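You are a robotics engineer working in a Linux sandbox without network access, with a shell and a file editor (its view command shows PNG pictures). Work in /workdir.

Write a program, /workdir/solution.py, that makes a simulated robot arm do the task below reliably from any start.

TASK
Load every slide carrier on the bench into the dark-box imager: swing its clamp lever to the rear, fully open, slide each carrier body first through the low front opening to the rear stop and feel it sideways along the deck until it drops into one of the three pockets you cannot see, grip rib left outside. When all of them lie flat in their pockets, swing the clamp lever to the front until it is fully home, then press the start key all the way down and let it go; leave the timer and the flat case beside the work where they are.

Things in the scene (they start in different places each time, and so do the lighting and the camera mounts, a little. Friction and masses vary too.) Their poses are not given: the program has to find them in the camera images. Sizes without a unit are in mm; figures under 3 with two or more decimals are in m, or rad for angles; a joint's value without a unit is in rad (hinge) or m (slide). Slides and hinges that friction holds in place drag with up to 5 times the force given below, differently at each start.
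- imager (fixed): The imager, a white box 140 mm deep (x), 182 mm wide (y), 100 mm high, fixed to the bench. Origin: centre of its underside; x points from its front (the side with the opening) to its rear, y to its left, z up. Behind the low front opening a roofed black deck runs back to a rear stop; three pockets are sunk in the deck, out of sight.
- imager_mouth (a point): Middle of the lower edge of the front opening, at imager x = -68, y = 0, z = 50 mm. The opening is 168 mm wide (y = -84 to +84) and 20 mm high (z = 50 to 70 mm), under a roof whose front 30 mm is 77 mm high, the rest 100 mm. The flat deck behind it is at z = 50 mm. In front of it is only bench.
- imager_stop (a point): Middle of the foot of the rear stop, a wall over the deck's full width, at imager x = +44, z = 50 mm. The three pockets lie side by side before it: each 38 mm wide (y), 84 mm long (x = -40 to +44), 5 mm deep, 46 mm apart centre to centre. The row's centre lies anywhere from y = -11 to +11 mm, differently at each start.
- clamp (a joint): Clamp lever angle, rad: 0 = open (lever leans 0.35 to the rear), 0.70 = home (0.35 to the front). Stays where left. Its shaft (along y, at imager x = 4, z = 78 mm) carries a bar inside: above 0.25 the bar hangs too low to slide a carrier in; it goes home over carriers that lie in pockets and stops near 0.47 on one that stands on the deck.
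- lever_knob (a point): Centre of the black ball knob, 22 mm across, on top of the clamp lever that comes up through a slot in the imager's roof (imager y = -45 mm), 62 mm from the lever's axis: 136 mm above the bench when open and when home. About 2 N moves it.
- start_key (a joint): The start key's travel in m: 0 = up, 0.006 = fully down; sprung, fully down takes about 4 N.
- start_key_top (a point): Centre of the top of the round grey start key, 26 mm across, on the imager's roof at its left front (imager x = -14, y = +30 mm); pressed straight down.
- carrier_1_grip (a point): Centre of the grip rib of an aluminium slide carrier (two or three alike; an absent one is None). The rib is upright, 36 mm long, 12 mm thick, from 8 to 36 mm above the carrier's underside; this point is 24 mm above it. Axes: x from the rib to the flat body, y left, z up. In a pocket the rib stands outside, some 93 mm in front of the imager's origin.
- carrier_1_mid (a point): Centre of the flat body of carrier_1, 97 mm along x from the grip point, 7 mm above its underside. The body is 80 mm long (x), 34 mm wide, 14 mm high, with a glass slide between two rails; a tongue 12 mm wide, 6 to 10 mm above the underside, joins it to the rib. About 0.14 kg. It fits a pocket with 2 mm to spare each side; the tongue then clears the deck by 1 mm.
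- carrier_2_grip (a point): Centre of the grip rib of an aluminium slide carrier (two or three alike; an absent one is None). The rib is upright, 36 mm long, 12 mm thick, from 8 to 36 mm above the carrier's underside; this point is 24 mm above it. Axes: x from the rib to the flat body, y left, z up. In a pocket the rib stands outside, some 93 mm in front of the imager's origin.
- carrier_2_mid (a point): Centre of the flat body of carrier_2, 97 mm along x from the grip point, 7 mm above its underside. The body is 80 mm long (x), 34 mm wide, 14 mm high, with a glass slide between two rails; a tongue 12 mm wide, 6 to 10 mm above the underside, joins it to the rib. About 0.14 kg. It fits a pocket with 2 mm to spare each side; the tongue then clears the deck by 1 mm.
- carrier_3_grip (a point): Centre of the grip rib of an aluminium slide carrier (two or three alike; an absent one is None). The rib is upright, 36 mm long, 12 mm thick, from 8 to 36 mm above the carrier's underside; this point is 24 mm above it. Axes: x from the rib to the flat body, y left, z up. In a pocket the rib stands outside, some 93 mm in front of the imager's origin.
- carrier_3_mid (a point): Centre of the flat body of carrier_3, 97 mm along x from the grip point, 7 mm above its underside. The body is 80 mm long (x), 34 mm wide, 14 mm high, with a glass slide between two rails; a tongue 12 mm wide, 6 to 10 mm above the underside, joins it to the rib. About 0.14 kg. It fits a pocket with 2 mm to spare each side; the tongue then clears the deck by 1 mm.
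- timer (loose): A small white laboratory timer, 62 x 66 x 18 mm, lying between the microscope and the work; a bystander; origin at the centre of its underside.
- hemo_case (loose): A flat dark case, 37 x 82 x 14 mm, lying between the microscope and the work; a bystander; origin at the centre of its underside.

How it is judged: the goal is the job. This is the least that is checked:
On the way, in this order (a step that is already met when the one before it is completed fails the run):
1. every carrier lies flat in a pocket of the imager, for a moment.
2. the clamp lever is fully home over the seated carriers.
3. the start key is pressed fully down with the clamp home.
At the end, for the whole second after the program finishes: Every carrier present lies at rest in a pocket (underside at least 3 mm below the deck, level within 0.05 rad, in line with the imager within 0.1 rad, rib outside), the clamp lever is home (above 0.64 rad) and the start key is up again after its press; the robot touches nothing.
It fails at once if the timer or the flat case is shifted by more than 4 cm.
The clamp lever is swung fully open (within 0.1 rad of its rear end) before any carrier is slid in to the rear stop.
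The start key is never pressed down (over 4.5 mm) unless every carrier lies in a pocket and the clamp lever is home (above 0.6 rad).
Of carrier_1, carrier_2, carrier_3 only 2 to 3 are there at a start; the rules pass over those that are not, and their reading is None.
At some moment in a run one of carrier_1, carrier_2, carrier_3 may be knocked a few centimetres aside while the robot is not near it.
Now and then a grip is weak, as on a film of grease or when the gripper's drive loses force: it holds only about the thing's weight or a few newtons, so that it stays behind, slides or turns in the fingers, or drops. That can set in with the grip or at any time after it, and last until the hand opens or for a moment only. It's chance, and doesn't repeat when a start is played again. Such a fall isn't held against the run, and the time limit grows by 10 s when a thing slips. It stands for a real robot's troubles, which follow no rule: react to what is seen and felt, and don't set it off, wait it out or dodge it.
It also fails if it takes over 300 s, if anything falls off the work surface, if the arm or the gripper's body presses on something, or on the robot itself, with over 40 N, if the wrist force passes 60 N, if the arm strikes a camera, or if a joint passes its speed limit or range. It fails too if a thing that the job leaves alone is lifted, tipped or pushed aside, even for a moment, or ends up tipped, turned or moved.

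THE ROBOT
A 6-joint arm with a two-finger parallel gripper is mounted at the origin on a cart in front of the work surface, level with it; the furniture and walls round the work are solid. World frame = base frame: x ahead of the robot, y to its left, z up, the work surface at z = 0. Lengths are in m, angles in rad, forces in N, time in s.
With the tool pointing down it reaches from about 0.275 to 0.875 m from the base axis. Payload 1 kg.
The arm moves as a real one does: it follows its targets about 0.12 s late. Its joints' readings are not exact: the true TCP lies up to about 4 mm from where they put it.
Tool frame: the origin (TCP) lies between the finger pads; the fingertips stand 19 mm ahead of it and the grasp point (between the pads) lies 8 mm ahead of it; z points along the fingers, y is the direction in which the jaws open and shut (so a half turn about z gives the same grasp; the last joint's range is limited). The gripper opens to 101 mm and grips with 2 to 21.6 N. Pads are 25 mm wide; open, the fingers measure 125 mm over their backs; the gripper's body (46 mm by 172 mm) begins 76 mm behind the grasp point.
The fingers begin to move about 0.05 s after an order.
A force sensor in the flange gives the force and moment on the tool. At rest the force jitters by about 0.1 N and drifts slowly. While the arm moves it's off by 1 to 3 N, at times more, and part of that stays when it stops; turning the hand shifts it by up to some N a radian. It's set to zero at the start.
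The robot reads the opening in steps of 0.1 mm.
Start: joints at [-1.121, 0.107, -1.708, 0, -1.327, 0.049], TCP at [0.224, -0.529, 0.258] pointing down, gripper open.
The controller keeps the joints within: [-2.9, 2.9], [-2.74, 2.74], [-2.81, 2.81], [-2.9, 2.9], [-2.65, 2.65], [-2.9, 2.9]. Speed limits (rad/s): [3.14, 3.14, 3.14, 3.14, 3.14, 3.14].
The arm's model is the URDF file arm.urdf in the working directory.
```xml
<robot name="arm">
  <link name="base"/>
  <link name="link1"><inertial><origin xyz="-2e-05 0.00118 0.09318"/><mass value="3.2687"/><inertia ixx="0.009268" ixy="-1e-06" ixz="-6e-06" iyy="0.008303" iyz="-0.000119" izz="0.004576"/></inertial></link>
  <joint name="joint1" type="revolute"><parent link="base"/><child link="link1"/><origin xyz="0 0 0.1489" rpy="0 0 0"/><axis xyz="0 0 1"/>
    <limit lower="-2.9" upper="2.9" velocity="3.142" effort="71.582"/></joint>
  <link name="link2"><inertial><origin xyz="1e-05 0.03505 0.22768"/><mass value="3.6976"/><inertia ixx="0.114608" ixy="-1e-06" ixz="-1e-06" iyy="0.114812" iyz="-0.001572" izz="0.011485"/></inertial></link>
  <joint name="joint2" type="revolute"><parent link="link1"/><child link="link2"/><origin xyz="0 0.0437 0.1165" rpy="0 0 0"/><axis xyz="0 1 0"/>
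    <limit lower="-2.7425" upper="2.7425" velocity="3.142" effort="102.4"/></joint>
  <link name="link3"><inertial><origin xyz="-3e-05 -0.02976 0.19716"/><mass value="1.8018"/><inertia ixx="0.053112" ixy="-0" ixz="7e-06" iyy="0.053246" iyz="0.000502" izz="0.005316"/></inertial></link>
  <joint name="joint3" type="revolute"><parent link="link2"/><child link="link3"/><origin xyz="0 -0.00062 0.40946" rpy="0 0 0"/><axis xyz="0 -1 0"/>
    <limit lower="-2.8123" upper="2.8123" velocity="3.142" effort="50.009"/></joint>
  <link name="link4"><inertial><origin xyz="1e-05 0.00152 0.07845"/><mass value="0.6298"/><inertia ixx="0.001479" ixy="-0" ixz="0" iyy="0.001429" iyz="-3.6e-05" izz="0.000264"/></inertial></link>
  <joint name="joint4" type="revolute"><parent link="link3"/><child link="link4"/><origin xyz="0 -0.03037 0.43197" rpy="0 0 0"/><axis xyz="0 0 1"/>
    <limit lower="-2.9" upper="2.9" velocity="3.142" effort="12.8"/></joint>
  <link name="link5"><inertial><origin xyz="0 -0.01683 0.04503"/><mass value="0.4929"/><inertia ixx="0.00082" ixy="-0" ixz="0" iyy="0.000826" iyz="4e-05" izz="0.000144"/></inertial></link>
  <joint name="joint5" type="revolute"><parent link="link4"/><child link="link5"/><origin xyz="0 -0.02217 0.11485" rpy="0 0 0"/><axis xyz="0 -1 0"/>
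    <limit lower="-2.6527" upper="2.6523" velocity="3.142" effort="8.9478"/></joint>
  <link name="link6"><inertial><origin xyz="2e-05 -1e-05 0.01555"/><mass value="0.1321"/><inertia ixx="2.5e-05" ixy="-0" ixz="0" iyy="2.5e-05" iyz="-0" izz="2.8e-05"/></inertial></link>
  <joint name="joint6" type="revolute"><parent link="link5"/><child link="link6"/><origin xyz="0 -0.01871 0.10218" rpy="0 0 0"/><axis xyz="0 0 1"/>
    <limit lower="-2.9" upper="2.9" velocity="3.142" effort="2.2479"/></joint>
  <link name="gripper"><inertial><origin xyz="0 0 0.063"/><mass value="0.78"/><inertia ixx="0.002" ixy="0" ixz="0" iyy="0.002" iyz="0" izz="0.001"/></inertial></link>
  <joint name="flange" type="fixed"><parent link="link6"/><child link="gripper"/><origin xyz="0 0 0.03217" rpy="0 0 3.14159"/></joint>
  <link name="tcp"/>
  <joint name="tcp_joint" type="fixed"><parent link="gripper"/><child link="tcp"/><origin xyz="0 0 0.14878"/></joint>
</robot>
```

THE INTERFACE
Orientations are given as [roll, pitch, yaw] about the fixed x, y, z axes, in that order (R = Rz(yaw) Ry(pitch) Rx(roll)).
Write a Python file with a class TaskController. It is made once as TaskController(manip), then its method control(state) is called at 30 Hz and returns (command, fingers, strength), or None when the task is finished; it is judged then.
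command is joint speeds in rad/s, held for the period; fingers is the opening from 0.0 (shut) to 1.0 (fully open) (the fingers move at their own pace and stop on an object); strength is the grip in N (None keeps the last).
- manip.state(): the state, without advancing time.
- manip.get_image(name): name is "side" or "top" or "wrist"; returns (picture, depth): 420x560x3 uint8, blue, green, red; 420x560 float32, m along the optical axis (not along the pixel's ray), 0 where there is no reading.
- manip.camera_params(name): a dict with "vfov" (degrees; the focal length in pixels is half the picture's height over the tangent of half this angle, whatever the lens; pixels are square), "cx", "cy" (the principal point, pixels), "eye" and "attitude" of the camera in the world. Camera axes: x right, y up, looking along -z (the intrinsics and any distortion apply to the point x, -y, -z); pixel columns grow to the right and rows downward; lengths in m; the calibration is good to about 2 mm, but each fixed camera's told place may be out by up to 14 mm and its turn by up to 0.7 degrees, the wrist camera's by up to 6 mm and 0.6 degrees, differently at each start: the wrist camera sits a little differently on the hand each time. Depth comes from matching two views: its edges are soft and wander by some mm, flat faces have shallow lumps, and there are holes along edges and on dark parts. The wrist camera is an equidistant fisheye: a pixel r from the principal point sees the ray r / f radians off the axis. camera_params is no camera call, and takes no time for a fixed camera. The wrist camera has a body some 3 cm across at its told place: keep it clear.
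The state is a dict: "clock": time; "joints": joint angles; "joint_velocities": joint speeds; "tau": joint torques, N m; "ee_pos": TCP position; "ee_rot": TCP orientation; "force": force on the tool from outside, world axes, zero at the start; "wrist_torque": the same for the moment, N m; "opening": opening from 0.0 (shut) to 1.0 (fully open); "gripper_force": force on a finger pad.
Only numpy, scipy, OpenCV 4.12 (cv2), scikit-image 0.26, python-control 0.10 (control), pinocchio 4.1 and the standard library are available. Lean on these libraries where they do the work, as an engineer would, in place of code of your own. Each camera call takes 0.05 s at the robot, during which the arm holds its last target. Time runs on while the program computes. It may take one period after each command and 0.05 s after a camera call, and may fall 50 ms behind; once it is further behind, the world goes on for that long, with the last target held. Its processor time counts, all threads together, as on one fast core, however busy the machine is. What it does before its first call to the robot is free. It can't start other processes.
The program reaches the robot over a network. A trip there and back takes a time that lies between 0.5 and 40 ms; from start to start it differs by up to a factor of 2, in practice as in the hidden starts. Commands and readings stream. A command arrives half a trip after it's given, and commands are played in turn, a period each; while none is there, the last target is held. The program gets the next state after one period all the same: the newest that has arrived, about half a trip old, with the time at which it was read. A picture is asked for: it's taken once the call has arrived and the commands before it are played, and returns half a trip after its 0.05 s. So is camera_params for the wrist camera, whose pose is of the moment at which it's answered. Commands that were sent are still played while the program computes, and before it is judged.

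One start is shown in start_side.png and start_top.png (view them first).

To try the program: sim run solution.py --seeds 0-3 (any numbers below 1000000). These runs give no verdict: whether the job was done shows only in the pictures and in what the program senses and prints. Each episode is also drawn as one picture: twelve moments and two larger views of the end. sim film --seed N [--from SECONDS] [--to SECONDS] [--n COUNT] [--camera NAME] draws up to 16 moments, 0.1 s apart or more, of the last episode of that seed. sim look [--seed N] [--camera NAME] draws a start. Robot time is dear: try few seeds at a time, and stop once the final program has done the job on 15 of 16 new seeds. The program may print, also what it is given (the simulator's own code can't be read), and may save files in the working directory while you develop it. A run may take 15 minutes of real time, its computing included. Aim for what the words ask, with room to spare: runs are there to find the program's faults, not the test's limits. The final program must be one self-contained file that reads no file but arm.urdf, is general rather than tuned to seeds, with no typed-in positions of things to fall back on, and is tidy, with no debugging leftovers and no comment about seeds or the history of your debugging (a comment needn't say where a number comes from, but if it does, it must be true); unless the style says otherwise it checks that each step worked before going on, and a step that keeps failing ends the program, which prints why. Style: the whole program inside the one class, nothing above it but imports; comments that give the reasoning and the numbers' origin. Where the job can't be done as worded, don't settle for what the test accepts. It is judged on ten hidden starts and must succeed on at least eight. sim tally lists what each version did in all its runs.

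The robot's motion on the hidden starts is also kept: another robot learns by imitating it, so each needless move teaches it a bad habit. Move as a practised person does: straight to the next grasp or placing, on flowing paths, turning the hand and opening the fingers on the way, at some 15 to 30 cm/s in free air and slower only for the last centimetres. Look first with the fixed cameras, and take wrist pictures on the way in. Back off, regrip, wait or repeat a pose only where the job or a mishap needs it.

View /workdir/start_side.png

View /workdir/start_top.png

```bash
cd /workdir; ls -la; sim --help; sim run --help; sim look --help; sim film --help; nproc; python3 -V
```

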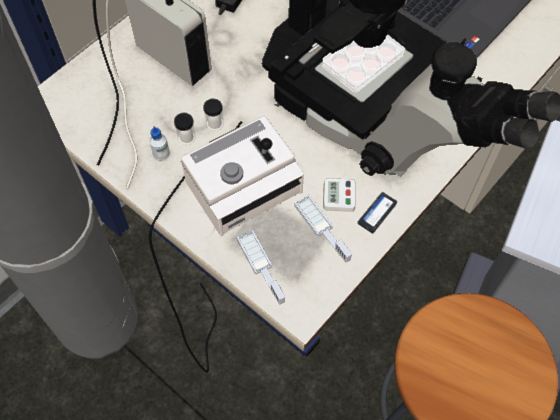

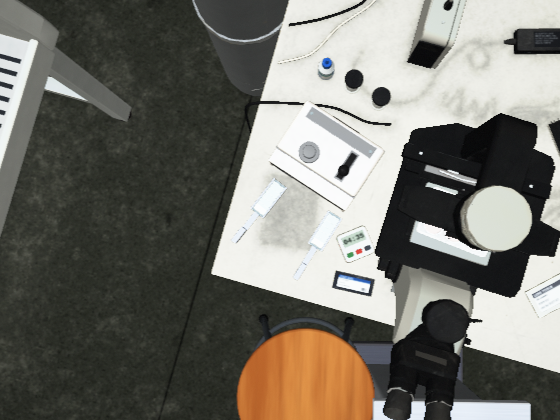

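```text
total 640
drwxr-xr-x  3 agent agent   4096 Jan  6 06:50 .
drwxr-xr-x 23 root  root    4096 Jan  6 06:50 ..
-rw-r--r--  1 agent agent   3043 Jan  1  1970 arm.urdf
drwxr-xr-x  2 agent agent   4096 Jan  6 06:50 pics
-rw-r--r--  1 agent agent 321230 Jan  1  1970 start_side.png
-rw-r--r--  1 agent agent 312873 Jan  1  1970 start_top.png
usage: sim [-h] {run,look,film,tally} ...

positional arguments:
  {run,look,film,tally}

options:
  -h, --help            show this help message and exit
usage: sim run [-h] [--seeds SEEDS] [--film] program

positional arguments:
  program

options:
  -h, --help     show this help message and exit
  --seeds SEEDS
  --film
usage: sim look [-h] [--seed SEED] [--camera CAMERA]

options:
  -h, --help       show this help message and exit
  --seed SEED
  --camera CAMERA
usage: sim film [-h] [--seed SEED] [--from START] [--to STOP] [--n N]
                [--camera CAMERA]

options:
  -h, --help       show this help message and exit
  --seed SEED
  --from START
  --to STOP
  --n N
  --camera CAMERA
4
Python 3.13.15
```

```bash
cd /workdir; mkdir -p data; cat > grab.py <<'E'
import numpy as np, pickle, os, time
class TaskController:
    def __init__(s, m):
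        s.m=m
    def control(s, st):
        d={'state':st}
        for n in ('top','side','wrist'):
            d[n]=(s.m.get_image(n), s.m.camera_params(n))
            print(n,d[n][1])
        print(st, s.m.state())
        fn='data/g_%d.pkl'%(time.time()*1000)
        pickle.dump(d,open(fn,'wb')); print(fn)
        return None
E
time sim run grab.py --seeds 0-5; ls data pics
```

```text
seed 0: ran (1.47 s)
  peaks (forces smoothed over 0.04 s; joint_speed as a share of its limit): {'wrist_N': 0.53, 'joint_speed': 0.01}
  printed:
    top {'vfov': 33.69457827525847, 'cx': 291.11521536961175, 'cy': 209.47340370399692, 'eye': array([0.4707405 , 0.34172009, 1.41958453]), 'attitude': array([ 6.47273386e-02, -8.98292376e-04, -1.57379964e+00])}
    side {'vfov': 31.373772727917384, 'cx': 275.5870797864013, 'cy': 206.55806665184, 'eye': array([0.23202574, 0.9109293 , 1.23842774]), 'attitude': array([ 0.52823396,  0.00297317, -2.68735908])}
    wrist {'vfov': 65.70646984690485, 'cx': 276.72091579074566, 'cy': 204.13355181335845, 'eye': array([ 0.24576257, -0.59891947,  0.37095764]), 'attitude': array([-3.13107602e-01,  1.89525286e-04, -2.74058269e+00])}
    {'clock': 0.0, 'joints': array([-1.12108107,  0.11633621, -1.72192951,  0.00262505, -1.32728282,
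            0.04897051]), 'joint_velocities': array([ 0.00076719,  0.01359209, -0.01977556,  0.00353719, -0.00549523,
            0.00011804]), 'tau': array([-4.37484786e-02, -1.64282581e+01,  1.36163024e+01, -6.10663137e-01,
           -8.57038870e-02,  4.13315010e-03]), 'ee_pos': array([ 0.22223634, -0.52354122,  0.24442097]), 'ee_rot': array([-3.14023618,  0.02405193, -1.17069872]), 'force': array([0., 0., 0.]), 'wrist_torque': array([-3.09937747e-05, -4.36092312e-04,  2.63796775e-04]), 'gripper_force': 0.0, 'opening': 0.9995731586261665} {'clock': 0.1667, 'joints': array([-1.12104049,  0.11614314, -1.72164565,  0.00258332, -1.32725124,
            0.04901268]), 'joint_velocities': array([ 0.00127384, -0.00891938,  0.00579965, -0.00087219,  0.00021625,
           -0.00093447]), 'tau': array([-6.14250915e-02, -1.64760212e+01,  1.36058184e+01, -5.95828494e-01,
           -8.22357655e-02, -1.11944277e-02]), 'ee_pos': array([ 0.22230584, -0.52365856,  0.24467987]), 'ee_rot': array([-3.14025218,  0.02354211, -1.17068973]), 'force': array([-0.02535806,  0.01098906,  0.33164032]), 'wrist_torque': array([9.05761074e-05, 6.15511237e-03, 4.95164921e-04]), 'gripper_force': 0.0, 'opening': 0.9995731586261665}
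    data/g_1799218289206.pkl
seed 1: ran (1.46 s)
  peaks (forces smoothed over 0.04 s; joint_speed as a share of its limit): {'wrist_N': 0.53, 'joint_speed': 0.01}
  printed:
    top {'vfov': 33.69457827525847, 'cx': 291.11521536961175, 'cy': 209.47340370399692, 'eye': array([0.46062252, 0.33404937, 1.40874882]), 'attitude': array([ 4.08556116e-02, -4.82346263e-04, -1.58981304e+00])}
    side {'vfov': 31.373772727917384, 'cx': 275.5870797864013, 'cy': 206.55806665184, 'eye': array([0.24983123, 0.9150893 , 1.26259171]), 'attitude': array([ 5.23687588e-01,  1.35644557e-05, -2.71851300e+00])}
    wrist {'vfov': 65.70646984690485, 'cx': 276.72091579074566, 'cy': 204.13355181335845, 'eye': array([ 0.24575836, -0.59890185,  0.37087247]), 'attitude': array([-3.13261902e-01,  1.96990637e-04, -2.74059080e+00])}
    {'clock': 0.0, 'joints': array([-1.12106548,  0.11635049, -1.72195124,  0.00260954, -1.32727842,
            0.04901173]), 'joint_velocities': array([-0.00036883,  0.0143929 , -0.01953327,  0.00415253, -0.00233404,
            0.00155144]), 'tau': array([-4.12877579e-02, -1.64431380e+01,  1.36219187e+01, -6.08977964e-01,
           -7.31646019e-02,  1.01612429e-02]), 'ee_pos': array([ 0.2222371 , -0.52353225,  0.24440212]), 'ee_rot': array([-3.14025369,  0.02408281, -1.17072067]), 'force': array([0., 0., 0.]), 'wrist_torque': array([0.00505456, 0.00336951, 0.00190461]), 'gripper_force': 0.0, 'opening': 0.9995731586261665} {'clock': 0.1583, 'joints': array([-1.12103549,  0.11619062, -1.72174431,  0.00256766, -1.32724211,
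            0.04900944]), 'joint_velocities': array([-0.00056833, -0.01014054,  0.01147898, -0.00192656, -0.00050968,
           -0.00031445]), 'tau': array([-7.25280293e-02, -1.64467245e+01,  1.36187581e+01, -6.09800989e-01,
           -1.02251988e-01,  1.12448631e-02]), 'ee_pos': array([ 0.22228701, -0.52362293,  0.24460206]), 'ee_rot': array([-3.140274  ,  0.0236782 , -1.17067791]), 'force': array([-0.17884031,  0.62349738,  0.28273657]), 'wrist_torque': array([-0.00523403, -0.00031478, -0.00390018]), 'gripper_force': 0.0, 'opening': 0.9995731586261665}
    data/g_1799218290664.pkl
seed 2: ran (1.47 s)
  peaks (forces smoothed over 0.04 s; joint_speed as a share of its limit): {'wrist_N': 0.53, 'joint_speed': 0.01}
  printed:
    top {'vfov': 33.69457827525847, 'cx': 291.11521536961175, 'cy': 209.47340370399692, 'eye': array([0.45390758, 0.32269896, 1.44655579]), 'attitude': array([ 0.06602486,  0.00692769, -1.60146517])}
    side {'vfov': 31.373772727917384, 'cx': 275.5870797864013, 'cy': 206.55806665184, 'eye': array([0.25712351, 0.91496503, 1.25909373]), 'attitude': array([ 0.51379019,  0.02076049, -2.67847609])}
    wrist {'vfov': 65.70646984690485, 'cx': 276.72091579074566, 'cy': 204.13355181335845, 'eye': array([ 0.24575295, -0.59889448,  0.37088284]), 'attitude': array([-3.13261902e-01,  1.96990637e-04, -2.74059080e+00])}
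    {'clock': 0.0, 'joints': array([-1.12104451,  0.11635102, -1.72194122,  0.00262359, -1.32729537,
            0.04902423]), 'joint_velocities': array([-0.00057369,  0.01336723, -0.01708577,  0.00481362, -0.00313004,
           -0.0010899 ]), 'tau': array([-4.37077142e-02, -1.64531405e+01,  1.36158590e+01, -6.10889351e-01,
           -8.46742435e-02, -8.57971414e-03]), 'ee_pos': array([ 0.22225127, -0.5235253 ,  0.24440661]), 'ee_rot': array([-3.14024081,  0.02409095, -1.17071556]), 'force': array([0., 0., 0.]), 'wrist_torque': array([-7.75931980e-05,  7.34316829e-04,  5.53743512e-04]), 'gripper_force': 0.0, 'opening': 0.9995731586261665} {'clock': 0.1667, 'joints': array([-1.1210695 ,  0.11611818, -1.72164896,  0.00257515, -1.32721814,
            0.0489859 ]), 'joint_velocities': array([ 0.00114217, -0.00781228,  0.00711879, -0.0001918 ,  0.00048409,
           -0.00018245]), 'tau': array([-5.69754598e-02, -1.64574286e+01,  1.36001767e+01, -5.95160002e-01,
           -8.04073622e-02, -9.58249036e-04]), 'ee_pos': array([ 0.22229235, -0.5236737 ,  0.24469243]), 'ee_rot': array([-3.14025672,  0.023487  , -1.17069001]), 'force': array([-0.0979338 , -0.13779589, -0.04116408]), 'wrist_torque': array([ 0.0055665 , -0.00428953,  0.00272251]), 'gripper_force': 0.0, 'opening': 0.9995731586261665}
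    data/g_1799218290171.pkl
seed 3: ran (1.46 s)
  peaks (forces smoothed over 0.04 s; joint_speed as a share of its limit): {'wrist_N': 0.53, 'joint_speed': 0.01}
  printed:
    top {'vfov': 33.69457827525847, 'cx': 291.11521536961175, 'cy': 209.47340370399692, 'eye': array([0.46822701, 0.32277087, 1.43978503]), 'attitude': array([ 4.84645476e-02, -1.34287274e-03, -1.58299727e+00])}
    side {'vfov': 31.373772727917384, 'cx': 275.5870797864013, 'cy': 206.55806665184, 'eye': array([0.2314611 , 0.91608048, 1.25718738]), 'attitude': array([ 0.52262071, -0.01664999, -2.61658412])}
    wrist {'vfov': 65.70646984690485, 'cx': 276.72091579074566, 'cy': 204.13355181335845, 'eye': array([ 0.2457535 , -0.59890102,  0.37087002]), 'attitude': array([-3.13261902e-01,  1.96990637e-04, -2.74059080e+00])}
    {'clock': 0.0, 'joints': array([-1.12105962,  0.11634822, -1.72195678,  0.00262182, -1.32725745,
            0.04900351]), 'joint_velocities': array([-0.00084423,  0.01492411, -0.01795066,  0.00514063, -0.00444998,
           -0.00070412]), 'tau': array([-5.32050948e-02, -1.64699457e+01,  1.36133026e+01, -5.98158705e-01,
           -7.93195358e-02, -2.03309018e-03]), 'ee_pos': array([ 0.22224473, -0.52353261,  0.24439991]), 'ee_rot': array([-3.14024079,  0.02406571, -1.17070959]), 'force': array([0., 0., 0.]), 'wrist_torque': array([-0.00397917,  0.00062325,  0.00303342]), 'gripper_force': 0.0, 'opening': 0.9995731586261665} {'clock': 0.1583, 'joints': array([-1.12104865,  0.11618696, -1.72174107,  0.00257431, -1.32724318,
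            0.04901907]), 'joint_velocities': array([-0.00047443, -0.00834706,  0.01354011, -0.0024335 ,  0.00236581,
           -0.00021678]), 'tau': array([-6.42880185e-02, -1.64681935e+01,  1.36071545e+01, -5.95132517e-01,
           -7.07014054e-02,  6.49134433e-03]), 'ee_pos': array([ 0.22228225, -0.52362604,  0.24460558]), 'ee_rot': array([-3.14026753,  0.0236727 , -1.1707023 ]), 'force': array([-0.59570155,  0.18590802, -0.03123597]), 'wrist_torque': array([-0.00410784,  0.00782793, -0.00572395]), 'gripper_force': 0.0, 'opening': 0.9995731586261665}
    data/g_1799218289066.pkl
seed 4: ran (1.46 s)
  peaks (forces smoothed over 0.04 s; joint_speed as a share of its limit): {'wrist_N': 0.53, 'joint_speed': 0.01}
  printed:
    top {'vfov': 33.69457827525847, 'cx': 291.11521536961175, 'cy': 209.47340370399692, 'eye': array([0.46414743, 0.33208576, 1.40177882]), 'attitude': array([ 0.0683878 , -0.0040432 , -1.60845394])}
    side {'vfov': 31.373772727917384, 'cx': 275.5870797864013, 'cy': 206.55806665184, 'eye': array([0.23942688, 0.91361626, 1.26393661]), 'attitude': array([ 0.5345701 , -0.01648229, -2.64155327])}
    wrist {'vfov': 65.70646984690485, 'cx': 276.72091579074566, 'cy': 204.13355181335845, 'eye': array([ 0.24576209, -0.59890356,  0.37087222]), 'attitude': array([-3.13261902e-01,  1.96990637e-04, -2.74059080e+00])}
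    {'clock': 0.0, 'joints': array([-1.12106181,  0.11635114, -1.72194562,  0.00263432, -1.32727517,
            0.04900245]), 'joint_velocities': array([-0.00023384,  0.01449232, -0.01859771,  0.00348762, -0.00488367,
            0.00050882]), 'tau': array([-4.56866562e-02, -1.64619449e+01,  1.36132518e+01, -6.06389410e-01,
           -9.48223492e-02, -6.61535284e-03]), 'ee_pos': array([ 0.22224649, -0.52353121,  0.24440369]), 'ee_rot': array([-3.14022918,  0.02407578, -1.1707137 ]), 'force': array([0., 0., 0.]), 'wrist_torque': array([ 0.00070587, -0.00132022,  0.00617798]), 'gripper_force': 0.0, 'opening': 0.9995731586261665} {'clock': 0.1583, 'joints': array([-1.12103927,  0.11616919, -1.72174461,  0.00257183, -1.32723995,
            0.04902024]), 'joint_velocities': array([-1.78728169e-03, -8.83698680e-03,  1.26280844e-02, -8.86832146e-04,
            1.58928096e-03,  3.38084722e-05]), 'tau': array([-6.29957273e-02, -1.64380398e+01,  1.35899993e+01, -6.01366419e-01,
           -9.81837068e-02,  7.94328441e-03]), 'ee_pos': array([ 0.22228645, -0.52362407,  0.24461391]), 'ee_rot': array([-3.14026908,  0.02365514, -1.17069347]), 'force': array([ 0.5522842 , -0.46003351,  0.18734181]), 'wrist_torque': array([-0.00616914, -0.02375525, -0.00902788]), 'gripper_force': 0.0, 'opening': 0.9995731586261665}
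    data/g_1799218296667.pkl
seed 5: ran (1.46 s)
  peaks (forces smoothed over 0.04 s; joint_speed as a share of its limit): {'wrist_N': 0.53, 'joint_speed': 0.01}
  printed:
    top {'vfov': 33.69457827525847, 'cx': 291.11521536961175, 'cy': 209.47340370399692, 'eye': array([0.44004895, 0.33020192, 1.43552865]), 'attitude': array([ 0.07641178, -0.00236225, -1.59647706])}
    side {'vfov': 31.373772727917384, 'cx': 275.5870797864013, 'cy': 206.55806665184, 'eye': array([0.25739067, 0.90493868, 1.25190598]), 'attitude': array([ 0.49766602,  0.01393688, -2.70677598])}
    wrist {'vfov': 65.70646984690485, 'cx': 276.72091579074566, 'cy': 204.13355181335845, 'eye': array([ 0.24574986, -0.59889508,  0.37087897]), 'attitude': array([-3.13261902e-01,  1.96990637e-04, -2.74059080e+00])}
    {'clock': 0.0, 'joints': array([-1.12105845,  0.11633462, -1.72194967,  0.00259806, -1.32727221,
            0.04898287]), 'joint_velocities': array([ 3.92096959e-04,  1.58370660e-02, -1.89313393e-02,  2.75466468e-03,
           -3.61914298e-03,  9.22149507e-05]), 'tau': array([-4.45642367e-02, -1.64827422e+01,  1.36018861e+01, -6.01159304e-01,
           -9.78679281e-02,  4.87710297e-03]), 'ee_pos': array([ 0.2222392 , -0.52353465,  0.24441235]), 'ee_rot': array([-3.14026288,  0.0240586 , -1.170682  ]), 'force': array([0., 0., 0.]), 'wrist_torque': array([-0.00594563, -0.00209114, -0.00050725]), 'gripper_force': 0.0, 'opening': 0.9995731586261665} {'clock': 0.1583, 'joints': array([-1.12103975,  0.11619663, -1.7217408 ,  0.00260508, -1.32723636,
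            0.04899741]), 'joint_velocities': array([ 0.00054402, -0.00869562,  0.01231549, -0.00173877,  0.00107671,
            0.00068579]), 'tau': array([-5.51174308e-02, -1.64551984e+01,  1.36004354e+01, -5.93080272e-01,
           -8.33657121e-02,  2.41802156e-03]), 'ee_pos': array([ 0.22229518, -0.52362176,  0.24459899]), 'ee_rot': array([-3.1402375 ,  0.02367671, -1.17067917]), 'force': array([ 0.07754966, -0.19188358, -0.0389118 ]), 'wrist_torque': array([-0.02258718, -0.01585197, -0.01358309]), 'gripper_force': 0.0, 'opening': 0.9995731586261665}
    data/g_1799218296082.pkl
6 run
data:
g_1799218289066.pkl
g_1799218289206.pkl
g_1799218290171.pkl
g_1799218290664.pkl
g_1799218296082.pkl
g_1799218296667.pkl

pics:

real	0m28.217s
user	0m0.049s
sys	0m0.005s
```

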